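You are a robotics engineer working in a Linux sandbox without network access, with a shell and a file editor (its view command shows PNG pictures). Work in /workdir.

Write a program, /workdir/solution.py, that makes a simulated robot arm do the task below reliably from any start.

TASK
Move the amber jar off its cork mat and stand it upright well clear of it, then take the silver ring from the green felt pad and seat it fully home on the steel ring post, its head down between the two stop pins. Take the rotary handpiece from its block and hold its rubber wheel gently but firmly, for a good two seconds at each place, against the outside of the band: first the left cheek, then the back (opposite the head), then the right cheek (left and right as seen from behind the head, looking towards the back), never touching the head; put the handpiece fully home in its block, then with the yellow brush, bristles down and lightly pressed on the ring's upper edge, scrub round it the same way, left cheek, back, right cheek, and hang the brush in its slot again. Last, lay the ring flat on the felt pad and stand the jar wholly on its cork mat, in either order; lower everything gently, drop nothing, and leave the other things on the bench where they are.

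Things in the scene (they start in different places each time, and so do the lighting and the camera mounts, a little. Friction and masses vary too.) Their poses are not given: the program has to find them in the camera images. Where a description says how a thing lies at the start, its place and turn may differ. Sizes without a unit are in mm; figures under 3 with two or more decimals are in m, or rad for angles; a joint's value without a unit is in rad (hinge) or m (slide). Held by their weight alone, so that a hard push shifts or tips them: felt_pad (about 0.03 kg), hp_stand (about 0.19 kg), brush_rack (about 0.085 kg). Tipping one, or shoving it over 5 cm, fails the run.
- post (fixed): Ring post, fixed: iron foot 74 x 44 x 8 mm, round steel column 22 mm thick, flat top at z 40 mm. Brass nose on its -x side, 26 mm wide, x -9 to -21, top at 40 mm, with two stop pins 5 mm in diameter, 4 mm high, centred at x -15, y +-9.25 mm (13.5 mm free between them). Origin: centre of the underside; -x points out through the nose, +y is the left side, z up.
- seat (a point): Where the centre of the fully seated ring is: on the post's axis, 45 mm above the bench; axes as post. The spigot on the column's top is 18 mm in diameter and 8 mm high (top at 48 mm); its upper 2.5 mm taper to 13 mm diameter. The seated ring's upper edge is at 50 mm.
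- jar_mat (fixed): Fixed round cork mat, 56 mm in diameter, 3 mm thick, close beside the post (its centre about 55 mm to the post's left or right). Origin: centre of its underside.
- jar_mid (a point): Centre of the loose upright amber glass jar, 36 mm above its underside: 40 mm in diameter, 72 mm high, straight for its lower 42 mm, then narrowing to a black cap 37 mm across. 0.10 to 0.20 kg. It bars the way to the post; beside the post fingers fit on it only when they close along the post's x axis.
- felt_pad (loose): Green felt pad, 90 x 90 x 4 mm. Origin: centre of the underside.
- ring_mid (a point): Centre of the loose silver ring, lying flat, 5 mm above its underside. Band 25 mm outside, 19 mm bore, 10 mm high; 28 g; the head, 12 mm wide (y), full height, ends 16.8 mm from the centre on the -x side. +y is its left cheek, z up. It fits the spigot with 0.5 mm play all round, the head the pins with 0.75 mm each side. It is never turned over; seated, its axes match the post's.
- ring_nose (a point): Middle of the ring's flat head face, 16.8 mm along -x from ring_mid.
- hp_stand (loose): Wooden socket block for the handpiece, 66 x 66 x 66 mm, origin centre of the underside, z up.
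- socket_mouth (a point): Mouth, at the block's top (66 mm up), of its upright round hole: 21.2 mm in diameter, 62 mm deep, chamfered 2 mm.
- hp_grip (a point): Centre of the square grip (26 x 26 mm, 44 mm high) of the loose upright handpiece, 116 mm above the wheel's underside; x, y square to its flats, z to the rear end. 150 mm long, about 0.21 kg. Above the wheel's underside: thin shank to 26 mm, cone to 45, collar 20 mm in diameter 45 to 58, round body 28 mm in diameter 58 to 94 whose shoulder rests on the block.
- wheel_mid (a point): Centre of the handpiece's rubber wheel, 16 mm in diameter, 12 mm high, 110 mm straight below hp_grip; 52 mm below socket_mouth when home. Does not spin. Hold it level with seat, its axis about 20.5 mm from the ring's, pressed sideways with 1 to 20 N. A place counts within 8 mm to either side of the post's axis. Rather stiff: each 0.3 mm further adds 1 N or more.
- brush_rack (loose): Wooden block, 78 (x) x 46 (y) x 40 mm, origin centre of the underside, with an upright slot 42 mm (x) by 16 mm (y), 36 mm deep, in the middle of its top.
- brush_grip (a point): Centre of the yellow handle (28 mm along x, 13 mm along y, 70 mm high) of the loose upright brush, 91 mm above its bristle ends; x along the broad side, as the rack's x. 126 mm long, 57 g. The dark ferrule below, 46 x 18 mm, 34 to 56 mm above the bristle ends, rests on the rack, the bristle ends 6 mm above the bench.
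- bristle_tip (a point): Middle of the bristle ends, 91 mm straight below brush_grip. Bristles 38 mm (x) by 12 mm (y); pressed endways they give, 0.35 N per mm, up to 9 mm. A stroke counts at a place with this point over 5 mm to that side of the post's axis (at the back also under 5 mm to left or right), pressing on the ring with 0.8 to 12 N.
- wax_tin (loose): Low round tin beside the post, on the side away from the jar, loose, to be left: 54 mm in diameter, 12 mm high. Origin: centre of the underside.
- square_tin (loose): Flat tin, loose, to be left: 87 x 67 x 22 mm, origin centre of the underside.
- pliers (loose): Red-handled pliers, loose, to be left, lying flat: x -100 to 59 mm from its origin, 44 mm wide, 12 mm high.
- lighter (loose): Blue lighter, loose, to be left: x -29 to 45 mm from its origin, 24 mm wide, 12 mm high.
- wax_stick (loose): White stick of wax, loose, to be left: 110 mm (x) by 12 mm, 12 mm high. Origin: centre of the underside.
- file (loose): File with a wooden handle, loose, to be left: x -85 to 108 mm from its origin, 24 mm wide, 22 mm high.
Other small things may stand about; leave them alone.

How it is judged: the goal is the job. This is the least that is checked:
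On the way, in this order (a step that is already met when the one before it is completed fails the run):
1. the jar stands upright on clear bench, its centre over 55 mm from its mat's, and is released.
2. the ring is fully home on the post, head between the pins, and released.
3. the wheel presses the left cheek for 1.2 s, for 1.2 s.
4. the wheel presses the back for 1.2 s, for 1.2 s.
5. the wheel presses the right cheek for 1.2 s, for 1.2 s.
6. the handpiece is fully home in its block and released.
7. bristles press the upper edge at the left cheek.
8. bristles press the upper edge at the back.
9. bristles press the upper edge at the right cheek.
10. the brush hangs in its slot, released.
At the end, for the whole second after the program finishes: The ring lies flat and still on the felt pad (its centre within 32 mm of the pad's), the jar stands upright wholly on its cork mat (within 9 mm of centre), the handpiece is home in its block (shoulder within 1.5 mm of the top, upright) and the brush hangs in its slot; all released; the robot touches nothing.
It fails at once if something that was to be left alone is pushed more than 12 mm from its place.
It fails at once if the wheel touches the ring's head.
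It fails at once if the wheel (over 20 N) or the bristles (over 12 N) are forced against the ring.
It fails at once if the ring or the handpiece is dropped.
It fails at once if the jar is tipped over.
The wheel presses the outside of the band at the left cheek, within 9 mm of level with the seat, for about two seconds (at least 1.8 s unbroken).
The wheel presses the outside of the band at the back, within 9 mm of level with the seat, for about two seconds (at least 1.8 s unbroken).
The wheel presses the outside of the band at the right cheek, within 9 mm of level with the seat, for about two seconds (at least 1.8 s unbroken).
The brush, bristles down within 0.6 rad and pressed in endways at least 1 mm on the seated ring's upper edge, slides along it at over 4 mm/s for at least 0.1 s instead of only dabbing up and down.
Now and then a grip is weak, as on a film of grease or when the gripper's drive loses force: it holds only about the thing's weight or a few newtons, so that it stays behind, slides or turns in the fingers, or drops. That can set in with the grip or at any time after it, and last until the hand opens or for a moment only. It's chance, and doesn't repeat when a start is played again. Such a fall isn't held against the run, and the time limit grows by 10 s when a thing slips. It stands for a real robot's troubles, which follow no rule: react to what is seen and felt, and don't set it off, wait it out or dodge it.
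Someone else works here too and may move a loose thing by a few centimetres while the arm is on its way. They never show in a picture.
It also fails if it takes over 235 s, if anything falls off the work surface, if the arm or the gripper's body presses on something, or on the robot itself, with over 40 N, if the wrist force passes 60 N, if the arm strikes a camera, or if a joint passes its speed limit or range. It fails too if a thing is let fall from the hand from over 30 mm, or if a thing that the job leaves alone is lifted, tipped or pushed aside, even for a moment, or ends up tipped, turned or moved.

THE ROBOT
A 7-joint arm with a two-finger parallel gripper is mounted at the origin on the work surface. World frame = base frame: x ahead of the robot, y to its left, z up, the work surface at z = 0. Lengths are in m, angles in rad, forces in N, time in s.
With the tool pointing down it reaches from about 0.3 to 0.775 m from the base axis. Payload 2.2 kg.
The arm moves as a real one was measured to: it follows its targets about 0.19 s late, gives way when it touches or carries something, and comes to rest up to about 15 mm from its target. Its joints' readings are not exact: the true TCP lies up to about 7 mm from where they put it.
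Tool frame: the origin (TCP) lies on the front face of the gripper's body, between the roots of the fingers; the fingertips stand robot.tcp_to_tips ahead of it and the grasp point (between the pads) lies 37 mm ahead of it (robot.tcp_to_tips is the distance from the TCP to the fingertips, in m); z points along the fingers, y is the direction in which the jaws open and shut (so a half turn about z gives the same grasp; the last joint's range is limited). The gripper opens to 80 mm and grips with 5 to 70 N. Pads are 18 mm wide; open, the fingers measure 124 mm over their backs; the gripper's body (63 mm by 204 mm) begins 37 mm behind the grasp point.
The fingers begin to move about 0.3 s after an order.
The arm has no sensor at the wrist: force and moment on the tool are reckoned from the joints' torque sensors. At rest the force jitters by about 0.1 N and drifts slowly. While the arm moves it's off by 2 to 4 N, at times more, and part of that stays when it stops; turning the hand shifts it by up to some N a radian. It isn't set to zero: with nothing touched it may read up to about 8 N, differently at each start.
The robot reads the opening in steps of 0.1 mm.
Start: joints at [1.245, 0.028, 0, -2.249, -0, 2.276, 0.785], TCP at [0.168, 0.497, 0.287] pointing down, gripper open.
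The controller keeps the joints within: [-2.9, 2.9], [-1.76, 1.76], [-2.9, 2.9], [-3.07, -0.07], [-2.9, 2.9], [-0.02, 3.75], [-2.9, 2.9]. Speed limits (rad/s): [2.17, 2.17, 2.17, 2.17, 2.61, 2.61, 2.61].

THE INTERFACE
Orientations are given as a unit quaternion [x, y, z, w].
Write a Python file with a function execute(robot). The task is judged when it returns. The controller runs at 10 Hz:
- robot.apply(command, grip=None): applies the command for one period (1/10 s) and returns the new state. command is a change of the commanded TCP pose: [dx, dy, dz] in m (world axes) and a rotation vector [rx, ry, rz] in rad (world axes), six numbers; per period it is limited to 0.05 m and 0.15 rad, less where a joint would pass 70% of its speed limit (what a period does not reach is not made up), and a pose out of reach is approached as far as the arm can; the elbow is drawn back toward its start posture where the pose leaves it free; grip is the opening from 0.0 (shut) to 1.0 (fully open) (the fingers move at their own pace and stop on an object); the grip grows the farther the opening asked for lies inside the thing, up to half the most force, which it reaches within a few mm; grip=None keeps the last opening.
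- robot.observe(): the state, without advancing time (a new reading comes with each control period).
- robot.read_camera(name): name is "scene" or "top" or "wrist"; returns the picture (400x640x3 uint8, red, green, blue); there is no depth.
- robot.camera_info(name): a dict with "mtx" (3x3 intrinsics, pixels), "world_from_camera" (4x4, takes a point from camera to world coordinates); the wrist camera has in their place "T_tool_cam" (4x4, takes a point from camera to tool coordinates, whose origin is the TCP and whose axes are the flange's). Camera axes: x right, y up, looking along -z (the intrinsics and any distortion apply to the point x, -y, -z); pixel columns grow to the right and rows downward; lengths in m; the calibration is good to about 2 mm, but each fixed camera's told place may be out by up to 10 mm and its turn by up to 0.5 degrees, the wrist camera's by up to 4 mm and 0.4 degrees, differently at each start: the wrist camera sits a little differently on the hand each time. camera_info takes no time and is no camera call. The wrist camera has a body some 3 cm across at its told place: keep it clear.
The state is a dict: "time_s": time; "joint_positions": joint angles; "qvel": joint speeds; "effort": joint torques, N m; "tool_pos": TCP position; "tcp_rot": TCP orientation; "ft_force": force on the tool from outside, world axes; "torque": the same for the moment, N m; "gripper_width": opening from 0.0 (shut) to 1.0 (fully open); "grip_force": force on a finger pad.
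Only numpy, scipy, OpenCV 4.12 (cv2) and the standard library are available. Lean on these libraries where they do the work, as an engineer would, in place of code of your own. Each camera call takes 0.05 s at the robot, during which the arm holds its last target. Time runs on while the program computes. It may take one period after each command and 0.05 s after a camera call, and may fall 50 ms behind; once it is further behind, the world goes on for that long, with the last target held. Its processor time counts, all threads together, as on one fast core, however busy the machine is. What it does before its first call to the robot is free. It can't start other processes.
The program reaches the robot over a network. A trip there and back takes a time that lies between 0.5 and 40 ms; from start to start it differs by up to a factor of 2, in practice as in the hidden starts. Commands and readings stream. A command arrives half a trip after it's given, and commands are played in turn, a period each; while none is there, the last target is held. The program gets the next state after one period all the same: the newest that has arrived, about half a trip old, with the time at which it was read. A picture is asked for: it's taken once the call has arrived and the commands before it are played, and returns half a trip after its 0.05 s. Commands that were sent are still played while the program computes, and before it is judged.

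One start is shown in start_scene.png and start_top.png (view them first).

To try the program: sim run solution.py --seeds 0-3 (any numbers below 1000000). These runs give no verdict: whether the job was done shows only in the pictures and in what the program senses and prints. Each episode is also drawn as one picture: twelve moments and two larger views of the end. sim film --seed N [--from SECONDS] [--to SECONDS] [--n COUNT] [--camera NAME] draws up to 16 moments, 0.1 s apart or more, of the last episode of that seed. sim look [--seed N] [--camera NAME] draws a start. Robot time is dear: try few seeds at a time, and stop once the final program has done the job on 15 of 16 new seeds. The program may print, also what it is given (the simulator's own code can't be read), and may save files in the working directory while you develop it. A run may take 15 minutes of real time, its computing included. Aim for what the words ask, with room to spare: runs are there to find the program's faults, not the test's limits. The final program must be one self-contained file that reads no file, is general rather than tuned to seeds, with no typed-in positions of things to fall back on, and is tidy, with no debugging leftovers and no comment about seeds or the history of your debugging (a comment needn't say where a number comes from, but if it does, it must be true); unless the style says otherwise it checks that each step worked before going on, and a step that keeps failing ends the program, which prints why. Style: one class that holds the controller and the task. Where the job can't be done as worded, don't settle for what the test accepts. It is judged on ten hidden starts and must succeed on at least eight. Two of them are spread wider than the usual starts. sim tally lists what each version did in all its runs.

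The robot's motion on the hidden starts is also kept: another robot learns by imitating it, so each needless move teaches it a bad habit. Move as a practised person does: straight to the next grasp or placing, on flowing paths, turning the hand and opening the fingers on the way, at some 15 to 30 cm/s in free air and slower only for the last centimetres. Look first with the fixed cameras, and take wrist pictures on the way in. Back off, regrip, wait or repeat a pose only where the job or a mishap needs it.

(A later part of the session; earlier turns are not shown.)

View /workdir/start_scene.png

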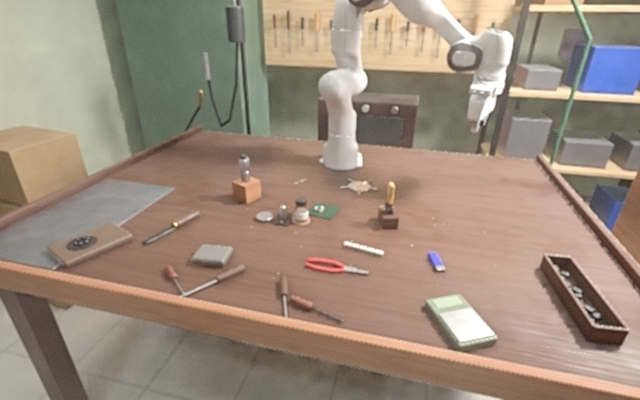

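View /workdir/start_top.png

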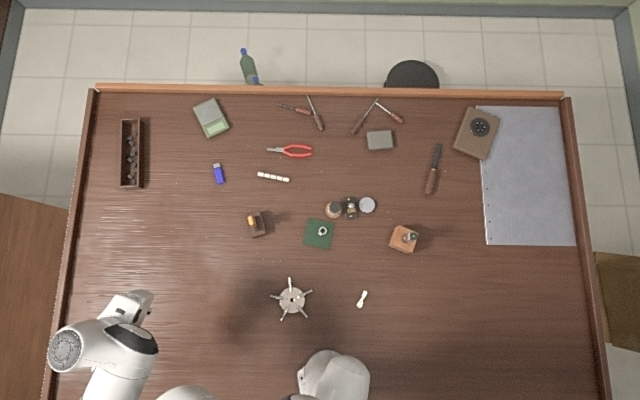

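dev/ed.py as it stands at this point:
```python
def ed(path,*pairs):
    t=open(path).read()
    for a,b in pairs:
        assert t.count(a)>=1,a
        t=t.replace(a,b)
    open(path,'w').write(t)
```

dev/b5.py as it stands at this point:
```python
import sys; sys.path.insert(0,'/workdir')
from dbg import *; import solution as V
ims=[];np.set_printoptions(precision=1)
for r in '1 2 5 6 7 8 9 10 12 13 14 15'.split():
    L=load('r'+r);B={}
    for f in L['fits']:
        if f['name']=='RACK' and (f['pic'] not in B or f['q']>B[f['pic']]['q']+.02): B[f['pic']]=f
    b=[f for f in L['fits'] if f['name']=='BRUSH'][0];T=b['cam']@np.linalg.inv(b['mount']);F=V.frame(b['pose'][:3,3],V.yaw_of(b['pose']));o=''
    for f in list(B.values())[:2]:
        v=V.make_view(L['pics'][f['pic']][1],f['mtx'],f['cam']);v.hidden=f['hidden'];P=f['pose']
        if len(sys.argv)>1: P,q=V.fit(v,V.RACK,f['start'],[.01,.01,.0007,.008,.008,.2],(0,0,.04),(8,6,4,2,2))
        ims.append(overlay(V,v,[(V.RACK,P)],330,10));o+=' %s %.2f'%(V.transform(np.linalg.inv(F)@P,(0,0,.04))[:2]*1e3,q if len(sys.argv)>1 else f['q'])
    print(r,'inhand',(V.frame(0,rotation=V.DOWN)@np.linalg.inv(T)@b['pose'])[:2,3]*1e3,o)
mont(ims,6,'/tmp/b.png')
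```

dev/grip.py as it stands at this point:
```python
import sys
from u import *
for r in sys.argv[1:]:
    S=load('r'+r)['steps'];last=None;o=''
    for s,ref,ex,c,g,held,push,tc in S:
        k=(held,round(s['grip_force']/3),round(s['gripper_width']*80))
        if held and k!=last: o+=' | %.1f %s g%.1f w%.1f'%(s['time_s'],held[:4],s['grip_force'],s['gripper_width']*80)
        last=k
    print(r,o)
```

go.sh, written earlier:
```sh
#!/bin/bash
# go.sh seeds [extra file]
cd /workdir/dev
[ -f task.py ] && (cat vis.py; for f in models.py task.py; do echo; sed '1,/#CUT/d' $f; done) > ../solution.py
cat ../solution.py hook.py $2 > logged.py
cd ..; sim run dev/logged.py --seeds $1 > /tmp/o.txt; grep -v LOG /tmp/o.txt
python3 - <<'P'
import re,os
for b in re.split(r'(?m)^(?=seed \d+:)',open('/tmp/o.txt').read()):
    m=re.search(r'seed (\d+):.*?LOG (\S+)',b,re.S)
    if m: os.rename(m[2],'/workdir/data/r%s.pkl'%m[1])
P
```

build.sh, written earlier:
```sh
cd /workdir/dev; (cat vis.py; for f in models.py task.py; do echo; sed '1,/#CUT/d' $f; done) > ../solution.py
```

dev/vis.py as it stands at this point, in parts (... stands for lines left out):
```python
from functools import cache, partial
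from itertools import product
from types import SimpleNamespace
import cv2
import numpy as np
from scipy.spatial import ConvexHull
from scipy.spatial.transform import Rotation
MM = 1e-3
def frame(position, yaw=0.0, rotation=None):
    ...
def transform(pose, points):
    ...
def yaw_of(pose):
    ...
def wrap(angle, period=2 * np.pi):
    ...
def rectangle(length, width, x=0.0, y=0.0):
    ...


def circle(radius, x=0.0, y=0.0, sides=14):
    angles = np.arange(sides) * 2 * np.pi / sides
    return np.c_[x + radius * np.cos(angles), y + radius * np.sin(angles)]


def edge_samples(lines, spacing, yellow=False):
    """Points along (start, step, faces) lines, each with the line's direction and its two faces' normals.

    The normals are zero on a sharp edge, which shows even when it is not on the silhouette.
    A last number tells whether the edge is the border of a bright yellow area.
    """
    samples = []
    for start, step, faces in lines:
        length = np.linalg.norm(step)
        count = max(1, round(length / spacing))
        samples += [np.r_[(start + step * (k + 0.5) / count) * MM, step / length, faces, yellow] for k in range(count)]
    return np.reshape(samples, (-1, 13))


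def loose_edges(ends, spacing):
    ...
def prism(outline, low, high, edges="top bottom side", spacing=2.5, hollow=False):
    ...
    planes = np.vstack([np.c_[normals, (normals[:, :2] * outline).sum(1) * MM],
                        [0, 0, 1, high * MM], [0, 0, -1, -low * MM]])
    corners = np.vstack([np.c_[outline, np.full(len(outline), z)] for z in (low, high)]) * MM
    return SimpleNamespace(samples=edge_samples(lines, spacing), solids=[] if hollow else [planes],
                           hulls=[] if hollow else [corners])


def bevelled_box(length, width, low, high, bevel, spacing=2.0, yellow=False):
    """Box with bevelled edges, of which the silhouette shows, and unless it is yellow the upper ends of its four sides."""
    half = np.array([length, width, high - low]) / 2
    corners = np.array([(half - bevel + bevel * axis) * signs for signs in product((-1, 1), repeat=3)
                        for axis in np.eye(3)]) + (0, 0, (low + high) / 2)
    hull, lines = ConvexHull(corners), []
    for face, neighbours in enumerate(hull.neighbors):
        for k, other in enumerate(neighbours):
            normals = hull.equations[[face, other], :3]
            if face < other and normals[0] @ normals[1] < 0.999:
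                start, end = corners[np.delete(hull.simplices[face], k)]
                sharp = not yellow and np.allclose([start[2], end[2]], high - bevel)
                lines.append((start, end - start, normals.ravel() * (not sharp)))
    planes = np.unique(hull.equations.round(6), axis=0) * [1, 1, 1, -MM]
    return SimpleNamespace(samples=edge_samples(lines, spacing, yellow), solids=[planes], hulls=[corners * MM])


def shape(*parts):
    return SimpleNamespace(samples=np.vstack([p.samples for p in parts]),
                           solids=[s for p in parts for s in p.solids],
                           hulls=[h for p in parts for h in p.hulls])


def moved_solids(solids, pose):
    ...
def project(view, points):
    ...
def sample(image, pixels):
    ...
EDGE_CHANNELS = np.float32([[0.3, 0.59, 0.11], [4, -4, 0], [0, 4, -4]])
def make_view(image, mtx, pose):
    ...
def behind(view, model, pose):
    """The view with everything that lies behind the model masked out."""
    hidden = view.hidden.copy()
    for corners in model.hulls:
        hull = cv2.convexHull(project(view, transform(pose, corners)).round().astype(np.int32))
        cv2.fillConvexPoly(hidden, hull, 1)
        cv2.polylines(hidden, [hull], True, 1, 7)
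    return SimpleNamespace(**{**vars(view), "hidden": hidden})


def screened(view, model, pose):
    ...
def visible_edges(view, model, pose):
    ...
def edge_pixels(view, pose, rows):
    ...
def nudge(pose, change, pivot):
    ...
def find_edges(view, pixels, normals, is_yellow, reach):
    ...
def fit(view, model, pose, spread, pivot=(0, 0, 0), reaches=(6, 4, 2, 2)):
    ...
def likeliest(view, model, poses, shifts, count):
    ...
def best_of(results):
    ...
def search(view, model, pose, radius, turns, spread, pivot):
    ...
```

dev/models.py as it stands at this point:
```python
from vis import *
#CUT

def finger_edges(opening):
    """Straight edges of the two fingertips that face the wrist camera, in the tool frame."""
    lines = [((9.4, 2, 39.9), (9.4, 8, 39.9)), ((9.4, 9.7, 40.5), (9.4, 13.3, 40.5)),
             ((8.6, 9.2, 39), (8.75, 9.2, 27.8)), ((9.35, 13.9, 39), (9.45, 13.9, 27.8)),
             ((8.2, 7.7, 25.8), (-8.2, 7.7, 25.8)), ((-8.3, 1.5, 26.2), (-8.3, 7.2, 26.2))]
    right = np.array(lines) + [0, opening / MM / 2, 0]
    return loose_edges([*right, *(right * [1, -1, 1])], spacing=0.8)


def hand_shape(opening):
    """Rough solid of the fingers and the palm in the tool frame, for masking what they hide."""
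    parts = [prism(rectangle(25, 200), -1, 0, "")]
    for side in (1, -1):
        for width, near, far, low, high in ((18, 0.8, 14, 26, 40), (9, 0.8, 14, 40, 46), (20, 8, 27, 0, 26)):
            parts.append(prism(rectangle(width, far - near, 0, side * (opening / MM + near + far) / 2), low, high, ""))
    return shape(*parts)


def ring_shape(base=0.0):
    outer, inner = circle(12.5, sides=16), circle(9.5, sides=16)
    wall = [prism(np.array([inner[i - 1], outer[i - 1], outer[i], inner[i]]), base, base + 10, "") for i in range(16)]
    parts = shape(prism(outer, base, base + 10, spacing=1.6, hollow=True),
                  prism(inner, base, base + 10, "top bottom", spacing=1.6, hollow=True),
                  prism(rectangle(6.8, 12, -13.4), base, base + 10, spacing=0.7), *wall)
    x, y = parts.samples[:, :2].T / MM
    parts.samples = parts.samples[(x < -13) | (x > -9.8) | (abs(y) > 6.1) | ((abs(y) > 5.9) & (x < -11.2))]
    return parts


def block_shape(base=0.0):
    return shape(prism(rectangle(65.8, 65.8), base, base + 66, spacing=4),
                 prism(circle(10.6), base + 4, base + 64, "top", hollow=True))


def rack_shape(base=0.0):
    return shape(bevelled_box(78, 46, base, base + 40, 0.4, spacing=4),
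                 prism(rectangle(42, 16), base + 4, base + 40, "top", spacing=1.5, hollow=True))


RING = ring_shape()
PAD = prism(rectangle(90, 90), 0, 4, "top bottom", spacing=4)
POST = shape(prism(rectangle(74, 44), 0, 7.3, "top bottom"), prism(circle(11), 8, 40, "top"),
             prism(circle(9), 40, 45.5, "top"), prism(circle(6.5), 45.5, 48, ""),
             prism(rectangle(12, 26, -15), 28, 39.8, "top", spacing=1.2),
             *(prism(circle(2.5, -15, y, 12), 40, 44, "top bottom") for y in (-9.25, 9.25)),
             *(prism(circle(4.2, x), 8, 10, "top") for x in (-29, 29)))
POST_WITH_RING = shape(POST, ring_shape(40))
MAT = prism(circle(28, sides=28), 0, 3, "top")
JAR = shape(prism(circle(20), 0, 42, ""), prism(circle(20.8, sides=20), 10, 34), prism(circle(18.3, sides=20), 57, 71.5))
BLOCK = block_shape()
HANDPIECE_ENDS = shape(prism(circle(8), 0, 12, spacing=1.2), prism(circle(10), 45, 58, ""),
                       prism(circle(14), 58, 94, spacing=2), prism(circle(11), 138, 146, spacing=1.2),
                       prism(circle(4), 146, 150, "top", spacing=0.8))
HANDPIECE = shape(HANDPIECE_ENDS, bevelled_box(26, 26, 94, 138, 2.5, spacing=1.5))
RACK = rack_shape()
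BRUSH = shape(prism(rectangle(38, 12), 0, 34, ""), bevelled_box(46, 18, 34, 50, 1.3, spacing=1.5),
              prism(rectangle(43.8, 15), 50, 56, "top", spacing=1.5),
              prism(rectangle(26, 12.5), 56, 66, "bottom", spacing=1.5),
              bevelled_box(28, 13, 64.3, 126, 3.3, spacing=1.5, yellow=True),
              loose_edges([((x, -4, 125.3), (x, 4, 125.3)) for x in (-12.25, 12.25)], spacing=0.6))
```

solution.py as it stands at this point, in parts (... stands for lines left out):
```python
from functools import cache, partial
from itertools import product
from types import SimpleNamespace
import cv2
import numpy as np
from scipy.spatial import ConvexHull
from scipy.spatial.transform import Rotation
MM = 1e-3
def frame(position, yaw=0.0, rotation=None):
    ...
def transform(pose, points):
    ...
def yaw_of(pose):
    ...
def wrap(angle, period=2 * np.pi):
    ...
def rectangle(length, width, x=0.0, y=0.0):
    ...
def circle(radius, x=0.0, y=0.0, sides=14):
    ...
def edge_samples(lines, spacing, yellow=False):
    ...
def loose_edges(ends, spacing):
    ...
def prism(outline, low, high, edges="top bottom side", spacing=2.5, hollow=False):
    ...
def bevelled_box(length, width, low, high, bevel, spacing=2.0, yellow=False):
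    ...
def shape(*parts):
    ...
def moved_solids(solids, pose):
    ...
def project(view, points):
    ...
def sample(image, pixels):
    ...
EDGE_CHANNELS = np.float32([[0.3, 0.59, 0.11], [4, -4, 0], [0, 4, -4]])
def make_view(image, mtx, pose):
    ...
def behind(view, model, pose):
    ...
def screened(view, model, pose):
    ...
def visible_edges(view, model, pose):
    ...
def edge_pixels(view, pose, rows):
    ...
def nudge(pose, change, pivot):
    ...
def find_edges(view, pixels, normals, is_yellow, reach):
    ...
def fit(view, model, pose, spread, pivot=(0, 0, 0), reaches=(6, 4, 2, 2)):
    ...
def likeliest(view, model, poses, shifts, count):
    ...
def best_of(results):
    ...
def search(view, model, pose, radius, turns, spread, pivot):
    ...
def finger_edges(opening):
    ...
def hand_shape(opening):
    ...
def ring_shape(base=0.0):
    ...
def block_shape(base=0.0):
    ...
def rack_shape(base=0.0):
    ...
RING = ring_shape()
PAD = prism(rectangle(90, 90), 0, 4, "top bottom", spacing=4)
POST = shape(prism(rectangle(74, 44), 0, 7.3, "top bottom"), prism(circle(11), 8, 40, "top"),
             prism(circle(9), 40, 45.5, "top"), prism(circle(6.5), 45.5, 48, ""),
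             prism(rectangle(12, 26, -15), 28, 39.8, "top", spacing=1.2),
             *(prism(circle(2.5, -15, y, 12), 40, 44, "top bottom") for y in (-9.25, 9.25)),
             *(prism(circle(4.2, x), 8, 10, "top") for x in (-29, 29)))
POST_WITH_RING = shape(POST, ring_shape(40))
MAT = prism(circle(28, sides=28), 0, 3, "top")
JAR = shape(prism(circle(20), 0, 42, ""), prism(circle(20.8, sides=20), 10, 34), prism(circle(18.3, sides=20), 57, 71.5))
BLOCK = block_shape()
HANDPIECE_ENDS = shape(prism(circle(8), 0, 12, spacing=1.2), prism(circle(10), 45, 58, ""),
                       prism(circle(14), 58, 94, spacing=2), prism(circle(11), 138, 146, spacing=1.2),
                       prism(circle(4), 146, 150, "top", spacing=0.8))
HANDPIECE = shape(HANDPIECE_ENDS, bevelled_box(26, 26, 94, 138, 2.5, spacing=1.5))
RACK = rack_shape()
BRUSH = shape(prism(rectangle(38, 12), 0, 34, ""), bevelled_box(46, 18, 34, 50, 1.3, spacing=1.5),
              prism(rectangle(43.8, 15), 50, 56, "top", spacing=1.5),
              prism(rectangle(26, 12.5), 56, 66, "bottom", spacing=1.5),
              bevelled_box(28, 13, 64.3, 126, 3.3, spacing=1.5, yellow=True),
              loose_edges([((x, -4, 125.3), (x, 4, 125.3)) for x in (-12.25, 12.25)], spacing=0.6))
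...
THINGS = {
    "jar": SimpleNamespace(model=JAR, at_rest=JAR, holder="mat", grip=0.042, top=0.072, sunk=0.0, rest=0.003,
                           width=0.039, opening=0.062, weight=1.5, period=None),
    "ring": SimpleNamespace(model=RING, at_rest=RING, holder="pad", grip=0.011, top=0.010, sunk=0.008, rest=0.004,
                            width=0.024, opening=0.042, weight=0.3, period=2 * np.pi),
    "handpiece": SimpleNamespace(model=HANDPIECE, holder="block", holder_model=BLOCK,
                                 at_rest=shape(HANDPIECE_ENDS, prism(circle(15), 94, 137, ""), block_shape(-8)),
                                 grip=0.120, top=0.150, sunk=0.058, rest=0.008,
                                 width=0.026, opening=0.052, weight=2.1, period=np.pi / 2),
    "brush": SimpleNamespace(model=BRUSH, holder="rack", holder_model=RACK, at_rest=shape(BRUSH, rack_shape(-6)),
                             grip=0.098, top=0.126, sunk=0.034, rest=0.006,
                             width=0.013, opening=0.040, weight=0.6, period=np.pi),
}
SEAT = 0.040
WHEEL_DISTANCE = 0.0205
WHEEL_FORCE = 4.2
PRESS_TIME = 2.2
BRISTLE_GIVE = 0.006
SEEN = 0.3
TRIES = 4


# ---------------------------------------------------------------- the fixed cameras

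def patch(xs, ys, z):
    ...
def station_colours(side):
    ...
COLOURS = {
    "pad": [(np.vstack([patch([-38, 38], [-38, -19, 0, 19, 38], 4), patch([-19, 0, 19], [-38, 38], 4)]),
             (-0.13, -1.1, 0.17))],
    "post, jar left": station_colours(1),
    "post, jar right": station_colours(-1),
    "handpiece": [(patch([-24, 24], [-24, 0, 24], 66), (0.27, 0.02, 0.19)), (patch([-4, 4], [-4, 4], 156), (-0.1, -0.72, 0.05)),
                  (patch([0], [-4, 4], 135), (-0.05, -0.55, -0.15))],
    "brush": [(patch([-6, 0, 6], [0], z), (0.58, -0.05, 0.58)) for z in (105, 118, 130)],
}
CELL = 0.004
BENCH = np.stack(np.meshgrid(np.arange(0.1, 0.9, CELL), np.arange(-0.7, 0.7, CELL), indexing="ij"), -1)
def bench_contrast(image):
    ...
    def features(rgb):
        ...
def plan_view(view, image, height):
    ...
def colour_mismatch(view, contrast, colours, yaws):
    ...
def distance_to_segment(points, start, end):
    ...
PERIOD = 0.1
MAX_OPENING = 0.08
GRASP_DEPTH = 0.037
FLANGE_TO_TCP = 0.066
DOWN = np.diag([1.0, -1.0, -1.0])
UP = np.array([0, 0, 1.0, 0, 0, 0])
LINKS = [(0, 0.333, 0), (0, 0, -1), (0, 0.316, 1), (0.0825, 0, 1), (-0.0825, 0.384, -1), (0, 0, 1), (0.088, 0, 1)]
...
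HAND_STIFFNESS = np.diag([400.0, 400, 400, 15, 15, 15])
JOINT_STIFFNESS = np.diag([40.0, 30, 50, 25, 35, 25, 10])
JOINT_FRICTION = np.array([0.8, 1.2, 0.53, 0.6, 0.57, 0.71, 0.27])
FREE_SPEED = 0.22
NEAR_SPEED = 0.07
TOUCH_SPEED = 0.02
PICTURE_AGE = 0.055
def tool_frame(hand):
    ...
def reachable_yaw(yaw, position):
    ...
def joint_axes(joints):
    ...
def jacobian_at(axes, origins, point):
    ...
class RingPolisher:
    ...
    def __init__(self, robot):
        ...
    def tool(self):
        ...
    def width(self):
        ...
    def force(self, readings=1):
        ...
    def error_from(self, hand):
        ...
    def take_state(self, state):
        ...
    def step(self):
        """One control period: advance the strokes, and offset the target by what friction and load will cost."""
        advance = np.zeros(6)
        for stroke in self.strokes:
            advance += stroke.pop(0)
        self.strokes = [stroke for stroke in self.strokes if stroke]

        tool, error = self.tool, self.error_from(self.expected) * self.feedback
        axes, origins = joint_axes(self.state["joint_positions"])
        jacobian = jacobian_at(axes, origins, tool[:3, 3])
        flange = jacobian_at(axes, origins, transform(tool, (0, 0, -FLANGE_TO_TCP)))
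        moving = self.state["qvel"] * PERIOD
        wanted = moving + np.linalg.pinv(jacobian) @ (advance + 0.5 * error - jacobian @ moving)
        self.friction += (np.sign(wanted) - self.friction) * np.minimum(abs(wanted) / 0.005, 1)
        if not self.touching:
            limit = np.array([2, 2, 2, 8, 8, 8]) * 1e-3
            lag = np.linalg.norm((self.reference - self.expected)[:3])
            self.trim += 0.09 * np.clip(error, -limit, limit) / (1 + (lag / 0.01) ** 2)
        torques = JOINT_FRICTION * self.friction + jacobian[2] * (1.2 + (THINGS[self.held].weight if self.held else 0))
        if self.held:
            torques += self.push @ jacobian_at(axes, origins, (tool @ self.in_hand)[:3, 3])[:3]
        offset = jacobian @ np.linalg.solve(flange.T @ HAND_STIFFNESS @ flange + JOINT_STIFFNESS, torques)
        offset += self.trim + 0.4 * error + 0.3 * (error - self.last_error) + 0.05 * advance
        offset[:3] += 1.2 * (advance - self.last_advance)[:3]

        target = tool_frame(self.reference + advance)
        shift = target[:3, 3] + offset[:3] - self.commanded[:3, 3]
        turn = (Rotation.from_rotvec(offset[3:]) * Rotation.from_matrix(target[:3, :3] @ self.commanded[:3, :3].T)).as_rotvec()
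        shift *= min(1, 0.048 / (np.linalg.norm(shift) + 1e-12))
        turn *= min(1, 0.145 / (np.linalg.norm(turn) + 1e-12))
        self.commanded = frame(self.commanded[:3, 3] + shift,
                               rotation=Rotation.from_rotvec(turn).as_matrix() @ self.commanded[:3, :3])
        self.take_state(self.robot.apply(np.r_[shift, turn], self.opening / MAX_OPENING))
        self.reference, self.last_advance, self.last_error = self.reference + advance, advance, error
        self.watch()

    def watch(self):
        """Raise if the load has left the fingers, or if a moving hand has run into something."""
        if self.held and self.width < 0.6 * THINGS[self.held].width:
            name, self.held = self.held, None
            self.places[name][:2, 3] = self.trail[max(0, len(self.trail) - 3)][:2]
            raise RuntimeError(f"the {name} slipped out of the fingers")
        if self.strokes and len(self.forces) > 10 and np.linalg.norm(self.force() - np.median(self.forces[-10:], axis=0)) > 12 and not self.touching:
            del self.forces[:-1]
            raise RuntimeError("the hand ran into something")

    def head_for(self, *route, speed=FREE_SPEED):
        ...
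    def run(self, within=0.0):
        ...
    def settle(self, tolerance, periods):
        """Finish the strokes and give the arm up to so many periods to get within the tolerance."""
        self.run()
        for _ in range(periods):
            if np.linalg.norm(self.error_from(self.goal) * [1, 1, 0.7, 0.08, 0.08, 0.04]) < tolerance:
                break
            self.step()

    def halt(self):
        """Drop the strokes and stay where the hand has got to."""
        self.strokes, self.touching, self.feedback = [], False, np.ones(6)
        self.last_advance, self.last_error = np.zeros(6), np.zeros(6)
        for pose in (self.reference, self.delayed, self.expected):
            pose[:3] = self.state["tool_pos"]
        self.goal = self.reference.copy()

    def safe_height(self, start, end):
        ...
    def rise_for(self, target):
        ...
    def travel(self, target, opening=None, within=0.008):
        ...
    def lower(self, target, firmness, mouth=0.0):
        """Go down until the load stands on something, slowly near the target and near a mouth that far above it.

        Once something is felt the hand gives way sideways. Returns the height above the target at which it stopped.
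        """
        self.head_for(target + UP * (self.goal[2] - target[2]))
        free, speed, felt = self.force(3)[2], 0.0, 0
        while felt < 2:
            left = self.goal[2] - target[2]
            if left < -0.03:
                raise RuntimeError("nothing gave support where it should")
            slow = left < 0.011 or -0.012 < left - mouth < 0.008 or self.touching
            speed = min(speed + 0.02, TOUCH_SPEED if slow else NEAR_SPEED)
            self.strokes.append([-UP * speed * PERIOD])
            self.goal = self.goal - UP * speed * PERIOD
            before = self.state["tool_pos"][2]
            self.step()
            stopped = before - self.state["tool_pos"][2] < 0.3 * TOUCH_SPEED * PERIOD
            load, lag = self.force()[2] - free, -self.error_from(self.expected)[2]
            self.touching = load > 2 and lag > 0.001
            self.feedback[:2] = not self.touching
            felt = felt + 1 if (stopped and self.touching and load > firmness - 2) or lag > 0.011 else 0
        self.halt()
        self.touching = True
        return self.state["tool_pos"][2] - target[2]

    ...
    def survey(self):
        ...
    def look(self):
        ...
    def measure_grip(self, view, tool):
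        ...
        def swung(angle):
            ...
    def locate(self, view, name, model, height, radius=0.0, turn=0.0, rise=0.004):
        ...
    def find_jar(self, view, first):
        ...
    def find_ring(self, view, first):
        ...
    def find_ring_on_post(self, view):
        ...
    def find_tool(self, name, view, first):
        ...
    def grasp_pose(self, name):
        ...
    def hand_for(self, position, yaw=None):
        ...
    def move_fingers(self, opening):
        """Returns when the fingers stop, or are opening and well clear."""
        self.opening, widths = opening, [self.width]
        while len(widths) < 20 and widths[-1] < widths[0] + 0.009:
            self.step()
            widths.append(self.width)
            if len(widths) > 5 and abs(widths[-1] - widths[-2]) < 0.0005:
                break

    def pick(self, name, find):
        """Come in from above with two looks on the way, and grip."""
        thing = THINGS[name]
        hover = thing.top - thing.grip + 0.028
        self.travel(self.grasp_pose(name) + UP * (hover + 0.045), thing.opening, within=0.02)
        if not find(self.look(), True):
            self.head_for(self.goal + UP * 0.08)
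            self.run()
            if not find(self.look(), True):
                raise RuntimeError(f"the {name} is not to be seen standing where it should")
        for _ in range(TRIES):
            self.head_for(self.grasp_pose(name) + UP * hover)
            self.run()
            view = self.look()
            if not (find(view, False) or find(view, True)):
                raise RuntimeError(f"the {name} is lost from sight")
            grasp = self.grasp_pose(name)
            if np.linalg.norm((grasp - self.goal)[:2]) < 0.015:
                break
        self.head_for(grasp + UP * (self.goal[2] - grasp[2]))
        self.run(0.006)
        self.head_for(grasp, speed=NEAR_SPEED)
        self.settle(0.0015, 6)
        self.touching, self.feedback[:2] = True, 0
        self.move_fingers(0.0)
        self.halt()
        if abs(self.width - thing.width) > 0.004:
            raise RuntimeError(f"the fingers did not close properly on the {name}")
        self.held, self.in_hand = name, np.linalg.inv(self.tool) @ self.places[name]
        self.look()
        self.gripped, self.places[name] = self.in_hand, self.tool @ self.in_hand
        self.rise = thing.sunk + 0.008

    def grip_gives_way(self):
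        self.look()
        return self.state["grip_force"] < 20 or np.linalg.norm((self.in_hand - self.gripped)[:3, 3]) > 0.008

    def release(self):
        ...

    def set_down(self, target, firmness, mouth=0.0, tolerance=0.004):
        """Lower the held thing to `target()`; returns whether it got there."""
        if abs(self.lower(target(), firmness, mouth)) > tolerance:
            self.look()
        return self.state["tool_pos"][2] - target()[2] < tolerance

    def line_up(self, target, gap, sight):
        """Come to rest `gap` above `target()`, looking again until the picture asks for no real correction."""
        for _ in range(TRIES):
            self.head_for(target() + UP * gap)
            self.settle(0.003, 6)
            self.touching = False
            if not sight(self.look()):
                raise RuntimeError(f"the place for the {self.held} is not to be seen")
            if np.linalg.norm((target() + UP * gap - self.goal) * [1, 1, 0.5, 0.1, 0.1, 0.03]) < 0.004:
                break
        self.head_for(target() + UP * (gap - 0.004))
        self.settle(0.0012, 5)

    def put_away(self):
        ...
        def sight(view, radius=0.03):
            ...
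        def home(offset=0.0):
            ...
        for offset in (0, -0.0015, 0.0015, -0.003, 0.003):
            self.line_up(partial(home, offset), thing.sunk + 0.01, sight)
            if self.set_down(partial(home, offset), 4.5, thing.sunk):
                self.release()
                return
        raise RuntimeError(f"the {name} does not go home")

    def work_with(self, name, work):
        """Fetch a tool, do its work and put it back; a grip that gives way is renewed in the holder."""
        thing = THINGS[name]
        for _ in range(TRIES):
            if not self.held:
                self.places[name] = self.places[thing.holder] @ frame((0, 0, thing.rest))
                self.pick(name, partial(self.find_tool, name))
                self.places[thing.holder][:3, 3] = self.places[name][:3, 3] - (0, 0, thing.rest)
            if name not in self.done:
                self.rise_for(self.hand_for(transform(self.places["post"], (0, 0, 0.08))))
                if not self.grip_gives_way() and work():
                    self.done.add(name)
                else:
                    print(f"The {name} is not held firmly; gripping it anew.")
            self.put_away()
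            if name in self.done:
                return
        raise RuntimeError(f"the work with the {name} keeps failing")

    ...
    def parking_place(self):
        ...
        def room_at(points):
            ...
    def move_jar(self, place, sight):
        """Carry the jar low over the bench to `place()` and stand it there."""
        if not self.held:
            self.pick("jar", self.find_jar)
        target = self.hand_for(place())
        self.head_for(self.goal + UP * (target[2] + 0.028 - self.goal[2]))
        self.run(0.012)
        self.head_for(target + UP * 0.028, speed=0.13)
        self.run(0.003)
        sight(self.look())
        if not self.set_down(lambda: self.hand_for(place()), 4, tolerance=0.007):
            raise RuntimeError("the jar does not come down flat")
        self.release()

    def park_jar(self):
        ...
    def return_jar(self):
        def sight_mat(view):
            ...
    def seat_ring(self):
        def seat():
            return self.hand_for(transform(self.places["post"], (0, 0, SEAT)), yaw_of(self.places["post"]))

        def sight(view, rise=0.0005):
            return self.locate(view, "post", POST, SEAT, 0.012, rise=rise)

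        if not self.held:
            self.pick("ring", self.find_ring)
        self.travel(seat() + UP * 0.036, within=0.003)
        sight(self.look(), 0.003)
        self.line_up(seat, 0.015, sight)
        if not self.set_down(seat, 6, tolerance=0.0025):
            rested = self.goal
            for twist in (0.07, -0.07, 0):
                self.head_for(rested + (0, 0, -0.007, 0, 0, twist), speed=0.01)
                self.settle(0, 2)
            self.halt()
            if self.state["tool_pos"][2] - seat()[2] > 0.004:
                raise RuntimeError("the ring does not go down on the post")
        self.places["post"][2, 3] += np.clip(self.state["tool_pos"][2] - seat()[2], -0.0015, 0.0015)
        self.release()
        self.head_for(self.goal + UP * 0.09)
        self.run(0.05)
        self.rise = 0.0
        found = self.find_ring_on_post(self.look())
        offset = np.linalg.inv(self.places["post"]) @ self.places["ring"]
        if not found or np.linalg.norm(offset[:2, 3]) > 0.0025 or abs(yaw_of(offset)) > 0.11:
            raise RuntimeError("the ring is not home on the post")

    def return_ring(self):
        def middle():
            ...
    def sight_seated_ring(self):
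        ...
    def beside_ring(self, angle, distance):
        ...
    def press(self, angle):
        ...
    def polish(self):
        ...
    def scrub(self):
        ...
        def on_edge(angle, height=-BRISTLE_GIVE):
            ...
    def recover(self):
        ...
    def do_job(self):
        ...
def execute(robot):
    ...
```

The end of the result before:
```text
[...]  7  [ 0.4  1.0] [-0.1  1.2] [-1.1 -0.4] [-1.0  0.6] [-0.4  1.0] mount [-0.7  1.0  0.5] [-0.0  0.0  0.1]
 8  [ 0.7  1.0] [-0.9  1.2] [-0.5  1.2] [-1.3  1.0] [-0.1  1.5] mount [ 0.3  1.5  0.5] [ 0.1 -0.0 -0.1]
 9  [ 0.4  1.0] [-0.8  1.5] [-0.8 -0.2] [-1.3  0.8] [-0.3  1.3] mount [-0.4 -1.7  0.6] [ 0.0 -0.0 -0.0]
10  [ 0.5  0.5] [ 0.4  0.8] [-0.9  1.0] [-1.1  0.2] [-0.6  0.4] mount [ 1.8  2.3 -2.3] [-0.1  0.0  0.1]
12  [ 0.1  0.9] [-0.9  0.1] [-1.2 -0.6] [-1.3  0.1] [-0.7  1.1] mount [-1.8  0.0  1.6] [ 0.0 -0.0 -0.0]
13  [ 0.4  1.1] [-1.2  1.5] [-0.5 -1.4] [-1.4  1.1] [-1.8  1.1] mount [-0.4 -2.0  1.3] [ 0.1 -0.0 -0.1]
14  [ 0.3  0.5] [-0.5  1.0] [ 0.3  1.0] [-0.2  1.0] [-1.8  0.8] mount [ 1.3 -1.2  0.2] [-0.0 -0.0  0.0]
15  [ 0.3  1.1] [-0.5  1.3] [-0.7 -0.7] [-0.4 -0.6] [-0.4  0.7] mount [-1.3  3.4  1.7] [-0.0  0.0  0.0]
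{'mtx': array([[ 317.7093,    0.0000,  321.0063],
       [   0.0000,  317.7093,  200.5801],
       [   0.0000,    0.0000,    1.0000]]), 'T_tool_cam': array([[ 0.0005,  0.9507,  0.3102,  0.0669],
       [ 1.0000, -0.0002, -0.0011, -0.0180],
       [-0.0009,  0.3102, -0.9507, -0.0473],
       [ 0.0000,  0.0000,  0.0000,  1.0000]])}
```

```bash
cd /workdir/dev; sed -i 's/is_yellow/is_bright/g; s/yellow=False/bright=False/g; s/yellow=True/bright=True/; s/faces, yellow\]/faces, bright]/; s/spacing, yellow)/spacing, bright)/; s/not yellow and/not bright and/; s/unless it is yellow/unless it is bright/' vis.py models.py; python3 - <<'E'
from ed import ed
ed('vis.py',('is the border of a bright yellow area','is brighter and yellower than what lies behind it'),
('''def shape(*parts):''','''def dark_opening(outline, z, spacing):
    """Rim of a deep hole: those of its edges that stand out against the dark inside."""
    lines = []
    for corner, step in zip(outline, np.roll(outline, -1, axis=0) - outline):
        inward = np.array([-step[1], step[0], 0]) / np.linalg.norm(step)
        lines.append((np.r_[corner, z], np.r_[step, 0], np.r_[inward, 0, 0, 0.1]))
    return SimpleNamespace(samples=edge_samples(lines, spacing, bright=True), solids=[], hulls=[])


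def shape(*parts):'''),('True, 1, 7)','True, 1, 5)'))
ed('models.py',('''"top", spacing=1.5, hollow=True))


RING''','''"top", spacing=1.0, hollow=True),
                 dark_opening(rectangle(42, 16), base + 40, spacing=1.0))


RING'''))
E
sh build.sh; python3 b5.py 1
```

View /tmp/b.png

```text
1 inhand [0.2 0.8]  [ 0.3 -3.7] 0.68 [ 0.9 -2.1] 0.77
2 inhand [-0.3 -0.2]  [ 1.2 -1.8] 0.62 [1.1 0.3] 0.66
5 inhand [-0.1  0.4]  [2.1 0.6] 0.79 [2.7 0.5] 0.67
6 inhand [ 0.3 -0.2]  [-0.3  0.1] 0.63 [-0.7  0.7] 0.62
7 inhand [ 1.2 -0.1]  [ 2.  -0.7] 0.63 [ 1.  -0.7] 0.74
8 inhand [1.  0.5]  [ 1.1 -2.6] 0.58 [ 0.3 -0.7] 0.75
9 inhand [ 1.9 -0.4]  [0. 0.] 0.00 [-0.2 -1. ] 0.82
10 inhand [1.2 0.2]  [0. 0.] 0.00 [-0.6 -1.5] 0.69
12 inhand [ 1.7 -0.1]  [ 0.3 -3.7] 0.74 [-0.3 -1.2] 0.80
13 inhand [ 2.3 -0.2]  [ 0. -0.] 0.00 [-0. -1.] 0.77
14 inhand [1.3 1. ]  [ 0.1 -0.1] 0.76 [1.1 0.2] 0.65
15 inhand [0.7 0.5]  [ 2.  -4.7] 0.62 [ 0.5 -1.5] 0.80
```

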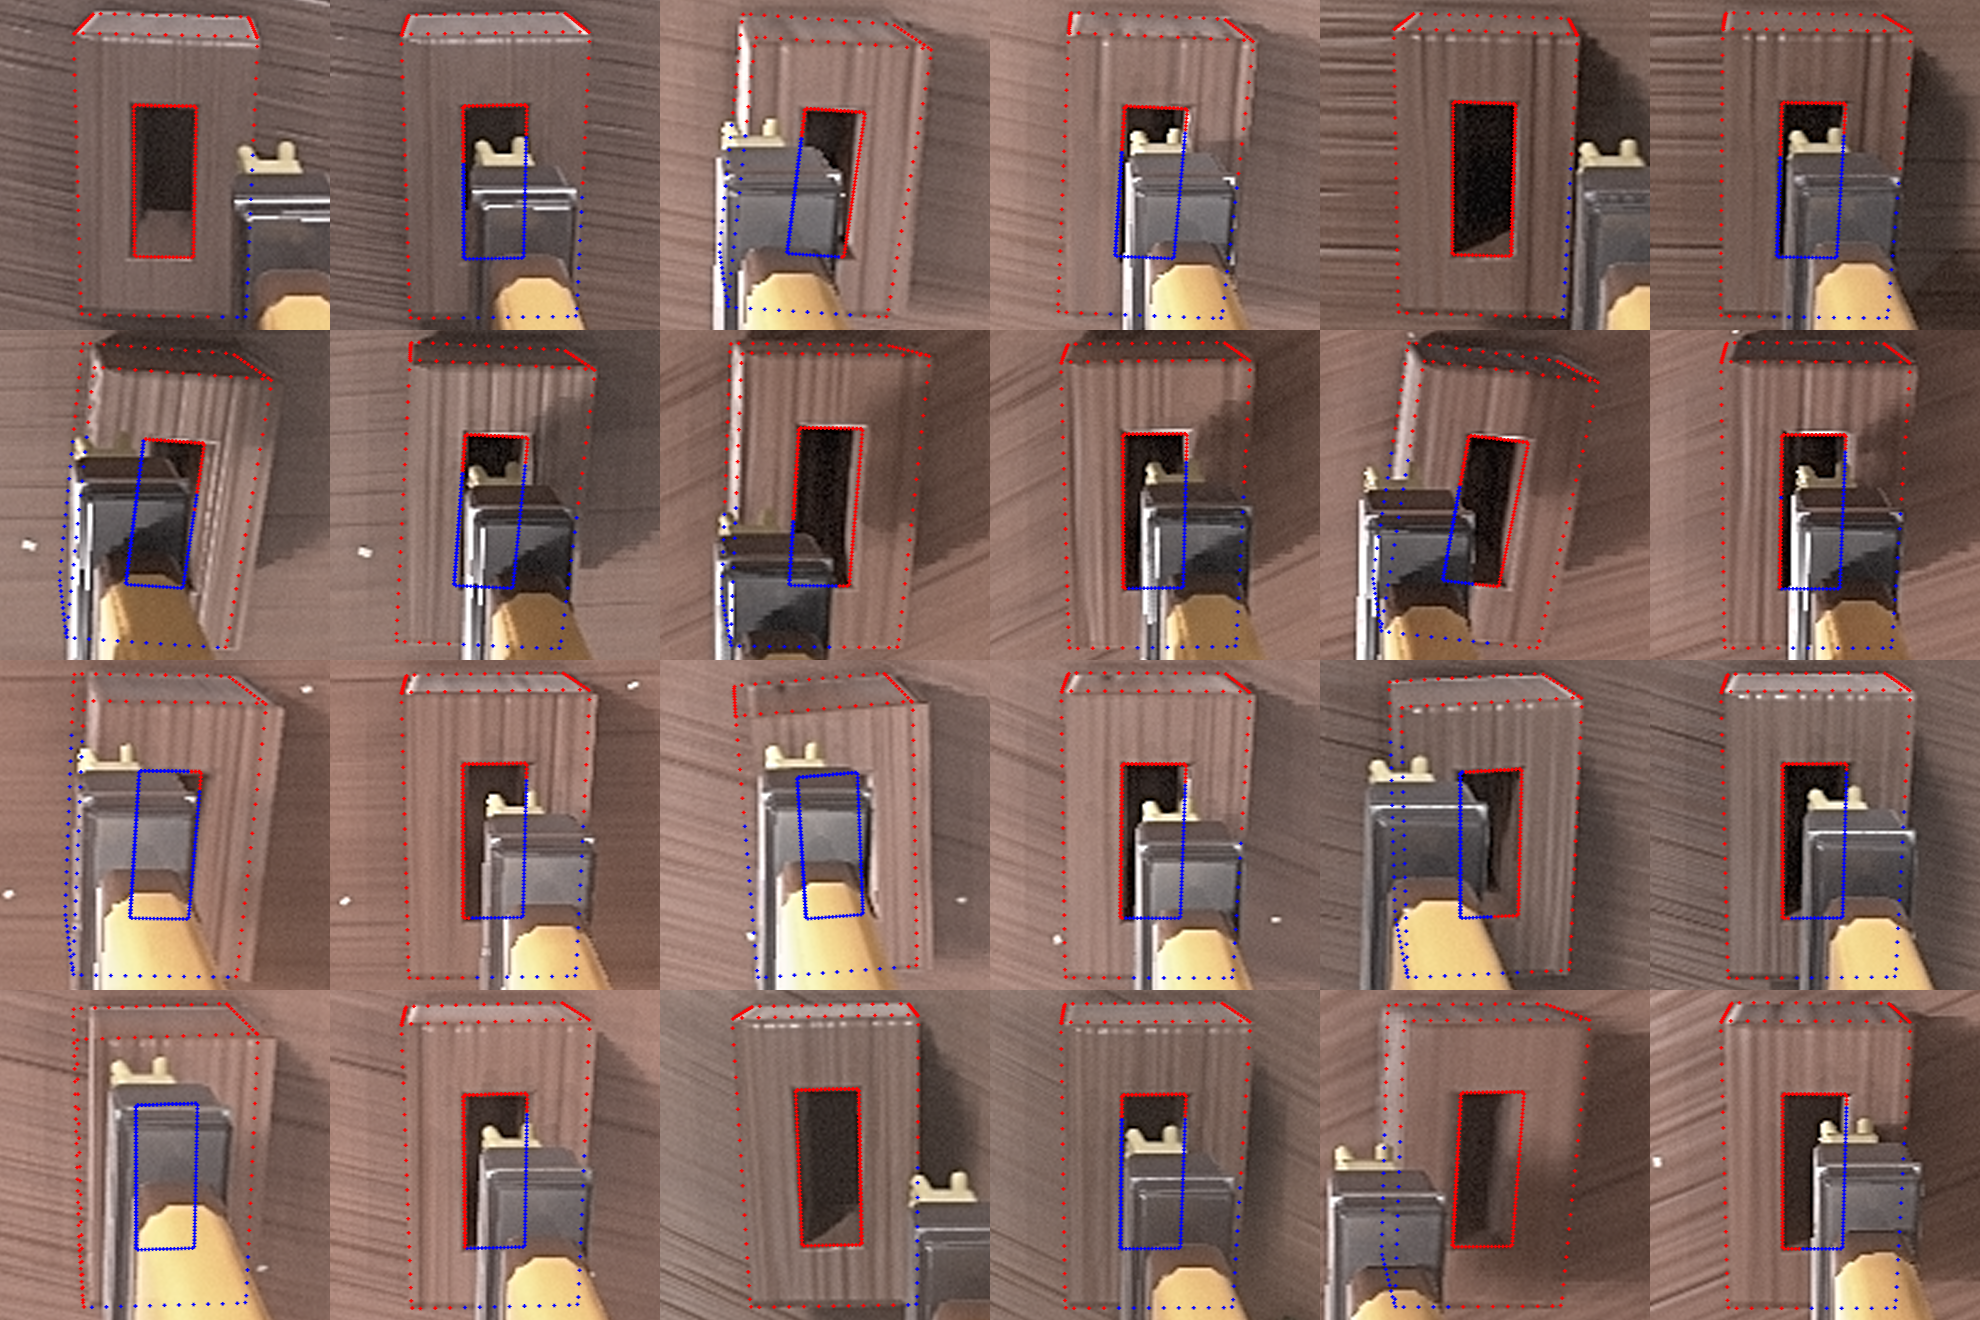

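```bash
cd /workdir/dev; python3 - <<'E'
from ed import ed
ed('models.py',('"top", spacing=1.0, hollow','"top", spacing=1.5, hollow'),('base + 40, spacing=1.0)','base + 40, spacing=1.5)'),('0.4, spacing=4)','0.4, spacing=3.3)'))
s=open('task.py').read()
a=s.index('    def line_up(');b=s.index('    def work_with(')
s=s[:a]+'''    def line_up(self, target, gap, sight, viewpoint):
        """Come to rest `gap` above `target()` by way of `viewpoint()`, looking again if the picture moves that much."""
        for _ in range(TRIES):
            self.head_for(viewpoint())
            self.settle(0.003, 6)
            self.touching = False
            if not sight(self.look()):
                raise RuntimeError(f"the place for the {self.held} is not to be seen")
            if np.linalg.norm((viewpoint() - self.goal) * [1, 1, 0.5, 0.1, 0.1, 0.03]) < 0.005:
                break
        self.head_for(target() + UP * gap)
        self.settle(0.0012, 5)

    def ease_bristles_in(self, above_slot):
        """Run bristles that stand on the slot's rim round a small circle, so that they spring into it."""
        centre = above_slot - UP * BRISTLE_GIVE
        self.touching = False
        self.head_for(*(centre + np.r_[point * MM, np.zeros(4)] for point in circle(2.5, sides=8)), centre, speed=0.015)
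        self.run()

    def put_away(self):
        """Slide the held tool home into its holder and let go."""
        name, thing = self.held, THINGS[self.held]
        yaw = yaw_of(self.places[name])

        def sight(view):
            return self.locate(view, thing.holder, thing.holder_model, thing.rest + thing.sunk, 0.06, 0.3, 0.0007)

        def home():
            place = self.places[thing.holder]
            return self.hand_for(transform(place, (0, 0, thing.rest)),
                                 yaw + wrap(yaw_of(place) - yaw, np.pi) if name == "brush" else None)

        def viewpoint():
            """The brush is held a little aside, where it does not hide the slot's long edge."""
            hand = home()
            return hand + np.r_[transform(frame(0, hand[5]), (0, -0.004 * (name == "brush"), thing.sunk + 0.016)), 0, 0, 0]

        if np.linalg.norm((home() - self.goal)[:2]) > 0.03:
            self.travel(viewpoint())
        self.line_up(home, thing.sunk + 0.006, sight, viewpoint)
        if not self.set_down(home, 4.5, thing.sunk):
            if name == "brush":
                self.ease_bristles_in(home() + UP * thing.sunk)
            if name != "brush" or not self.set_down(home, 4.5, thing.sunk):
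                raise RuntimeError(f"the {name} does not go home")
        self.release()

'''+s[b:]
open('task.py','w').write(s)
ed('task.py',('self.line_up(seat, 0.015, sight)','self.line_up(seat, 0.011, sight, lambda: seat() + UP * 0.015)'),
('''                self.settle(0, 2)
            self.halt()
            if self.state["tool_pos"][2] - seat()[2] > 0.004:
                raise RuntimeError("the ring does not go down on the post")
''','''                self.settle(0, 2)
                if self.state["tool_pos"][2] < min(rested[2] - 0.003, seat()[2] + 0.002):
                    break
            self.halt()
            if self.state["tool_pos"][2] - seat()[2] > 0.004:
                raise RuntimeError("the ring does not go down on the post")
'''),
('''        self.touching, self.feedback[:2] = True, 0
        self.move_fingers(0.0)
        self.halt()
        if abs(self.width - thing.width) > 0.004:
            raise RuntimeError(f"the fingers did not close properly on the {name}")
        self.held, self.in_hand = name, np.linalg.inv(self.tool) @ self.places[name]
        self.look()
        self.gripped, self.places[name] = self.in_hand, self.tool @ self.in_hand
        self.rise = thing.sunk + 0.008
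''','''        self.grip(name)

    def grip(self, name):
        """Close the fingers on a thing, anew if the pads feel too little force to carry it."""
        thing = THINGS[name]
        for _ in range(TRIES):
            self.touching, self.feedback[:2] = True, 0
            self.move_fingers(0.0)
            self.halt()
            if abs(self.width - thing.width) > 0.004:
                raise RuntimeError(f"the fingers did not close properly on the {name}")
            self.held, self.in_hand = name, np.linalg.inv(self.tool) @ self.places[name]
            self.look()
            if self.state["grip_force"] > FIRM_GRIP:
                self.gripped, self.places[name] = self.in_hand, self.tool @ self.in_hand
                self.rise = thing.sunk + 0.008
                return
            print(f"The grip on the {name} is weak; gripping it anew.")
            self.release()
        raise RuntimeError(f"the grip on the {name} stays weak")
'''),
('self.state["grip_force"] < 20','self.state["grip_force"] < FIRM_GRIP'),('SEEN = 0.3','FIRM_GRIP = 14\nSEEN = 0.3'),
('''        self.opening, widths = opening, [self.width]
        while len(widths) < 20 and widths[-1] < widths[0] + 0.009:''','''        self.opening, widths = opening, [self.width]
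        while len(widths) < 20 and not (opening and widths[-1] > widths[0] + 0.009):'''),
('''            del self.forces[:-1]
''','''            del self.forces[:-1]
            self.halt()
'''),
('''        self.halt()
        self.push = np.zeros(3)
        if not''','''        self.strokes, self.goal = [[self.last_advance / 2]], self.reference + self.last_advance / 2
        self.touching, self.feedback, self.push = False, np.ones(6), np.zeros(3)
        if not'''),
('''        tool, error = self.tool, self.error_from(self.expected) * self.feedback''','''        limit = np.array([2, 2, 2, 8, 8, 8]) * 1e-3
        tool, error = self.tool, np.clip(self.error_from(self.expected), -4 * limit, 4 * limit) * self.feedback'''),
('''            limit = np.array([2, 2, 2, 8, 8, 8]) * 1e-3
            lag''','''            lag'''),
('''        self.run(0.012)
        self.head_for(target + UP * 0.028, speed=0.13)
        self.run(0.003)
        sight(self.look())
        if not self.set_down(lambda: self.hand_for(place()), 4, tolerance=0.007):
            raise RuntimeError("the jar does not come down flat")
        self.release()
''','''        self.run()
        if self.width < width - 0.0012:
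            self.look()
            self.stand_jar(self.places["jar"][:3, 3])
            raise RuntimeError("the jar slid in the fingers")
        self.head_for(target + UP * 0.028, speed=0.13)
        self.run(0.003)
        sight(self.look())
        self.stand_jar(place())

    def stand_jar(self, position):
        if not self.set_down(partial(self.hand_for, position), 4, tolerance=0.007):
            raise RuntimeError("the jar does not come down flat")
        self.release()
'''),('        target = self.hand_for(place())','        target, width = self.hand_for(place()), self.width'))
E
./go.sh 11,8,16,17,18,19,20,21; python3 grip.py 11 8 16 17 18 19 20 21
```

```text
undefined set() unused {'total'}
seed 11: ran (81.53 s, 1.45 s of it while the program computed)
  peaks (forces smoothed over 0.04 s; joint_speed as a share of its limit): {'wrist_N': 8.38, 'joint_speed': 0.47}
  printed:
    [80.1] The job is done.
    jar@9 -0.7 | ring@17 -0.5 | hand@45 -0.2 | brus@63 -0.5 | ring@71 +0.5 | jar@79 -0.1
seed 8: ran (83.09 s, 1.59 s of it while the program computed)
  peaks (forces smoothed over 0.04 s; joint_speed as a share of its limit): {'wrist_N': 8.33, 'joint_speed': 0.47}
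  printed:
    [81.7] The job is done.
    jar@9 -0.9 | ring@19 +0.6 | hand@47 +0.2 | brus@64 -0.1 | ring@72 -0.8 | jar@80 -0.6
seed 16: ran (81.78 s, 1.43 s of it while the program computed)
  peaks (forces smoothed over 0.04 s; joint_speed as a share of its limit): {'wrist_N': 8.58, 'joint_speed': 0.53}
  printed:
    [80.4] The job is done.
    jar@9 +2.1 | ring@18 -4.8 | hand@45 -0.4 | brus@63 -0.1 | ring@71 -1.2 | jar@79 +1.7
seed 17: ran (84.26 s, 1.56 s of it while the program computed)
  peaks (forces smoothed over 0.04 s; joint_speed as a share of its limit): {'wrist_N': 9.24, 'joint_speed': 0.47}
  printed:
    [82.9] The job is done.
    jar@9 +0.1 | ring@18 +2.5 | hand@48 +0.7 | brus@66 -0.1 | ring@74 -2.2 | jar@81 +0.2
seed 18: ran (80.85 s, 1.42 s of it while the program computed)
  peaks (forces smoothed over 0.04 s; joint_speed as a share of its limit): {'wrist_N': 8.88, 'joint_speed': 0.48}
  printed:
    [79.5] The job is done.
    jar@8 +0.8 | ring@17 +0.1 | hand@44 +0.3 | brus@63 -0.2 | ring@70 -1.2 | jar@78 +0.5
seed 19: ran (83.53 s, 1.6 s of it while the program computed)
  peaks (forces smoothed over 0.04 s; joint_speed as a share of its limit): {'wrist_N': 7.48, 'joint_speed': 0.47}
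  printed:
    [82.1] The job is done.
    jar@9 -0.5 | ring@18 +1.2 | hand@45 -0.1 | brus@64 -0.3 | ring@73 +0.5 | jar@81 +0.2
seed 20: ran (36.91 s, 0.92 s of it while the program computed)
  peaks (forces smoothed over 0.04 s; joint_speed as a share of its limit): {'wrist_N': 14.64, 'joint_speed': 0.39}
  printed:
    [19.7] Trying again: the ring does not go down on the post.
    [24.8] Trying again: the ring does not go down on the post.
    [30.3] Trying again: the ring does not go down on the post.
    [35.6] Stopped: the ring does not go down on the post.
    jar@9 +2.8 | ring@18 +4.1 | ring@23 +5.0 | ring@28 +5.0 | ring@34 +5.0
seed 21: ran (81.12 s, 1.44 s of it while the program computed)
  peaks (forces smoothed over 0.04 s; joint_speed as a share of its limit): {'wrist_N': 9.02, 'joint_speed': 0.5}
  printed:
    [79.7] The job is done.
    jar@8 +0.9 | ring@17 +1.6 | hand@44 +0.4 | brus@62 -0.4 | ring@70 +0.6 | jar@78 +1.4
seed 8 drawn, picture: /workdir/pics/film_50_8.png
seed 11 drawn, picture: /workdir/pics/film_50_11.png
seed 16 drawn, picture: /workdir/pics/film_50_16.png
seed 17 drawn, picture: /workdir/pics/film_50_17.png
seed 18 drawn, picture: /workdir/pics/film_50_18.png
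seed 19 drawn, picture: /workdir/pics/film_50_19.png
seed 20 drawn, picture: /workdir/pics/film_50_20.png
seed 21 drawn, picture: /workdir/pics/film_50_21.png
8 run
11  | 6.0 jar g35.0 w38.8 | 13.5 ring g35.0 w23.3 | 22.6 hand g34.9 w25.6 | 51.5 brus g34.9 w12.7 | 68.1 ring g35.0 w23.3 | 76.2 jar g35.0 w38.8
8  | 6.0 jar g35.0 w38.8 | 15.1 ring g35.0 w23.3 | 24.7 hand g35.0 w25.6 | 52.7 brus g34.8 w12.7 | 68.7 ring g35.0 w23.1 | 77.4 jar g35.0 w38.7
16  | 6.4 jar g30.9 w38.8 | 14.1 ring g35.0 w23.3 | 14.3 ring g8.5 w23.7 | 18.1 ring g35.0 w23.4 | 23.5 hand g34.9 w25.6 | 51.8 brus g35.0 w12.7 | 68.4 ring g35.0 w23.3 | 76.4 jar g35.0 w38.7
17  | 6.0 jar g35.0 w38.7 | 14.1 ring g35.0 w23.3 | 25.7 hand g34.9 w25.6 | 54.1 brus g35.0 w12.7 | 70.9 ring g35.0 w23.3 | 78.9 jar g35.0 w38.7
18  | 5.9 jar g35.0 w38.8 | 13.3 ring g35.0 w23.1 | 22.5 hand g34.9 w25.6 | 50.8 brus g35.0 w12.7 | 67.4 ring g35.0 w23.3 | 75.3 jar g35.0 w38.7
19  | 6.0 jar g35.0 w38.8 | 13.7 ring g35.1 w23.3 | 22.9 hand g35.0 w25.6 | 51.8 brus g34.8 w12.8 | 69.9 ring g35.0 w23.1 | 78.1 jar g35.0 w38.8
20  | 6.3 jar g35.0 w38.8 | 13.9 ring g35.0 w23.1
21  | 5.9 jar g35.0 w38.8 | 13.5 ring g35.0 w23.3 | 22.5 hand g34.8 w25.7 | 50.2 brus g34.7 w12.8 | 67.6 ring g35.0 w23.3 | 75.8 jar g35.0 w38.7
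```

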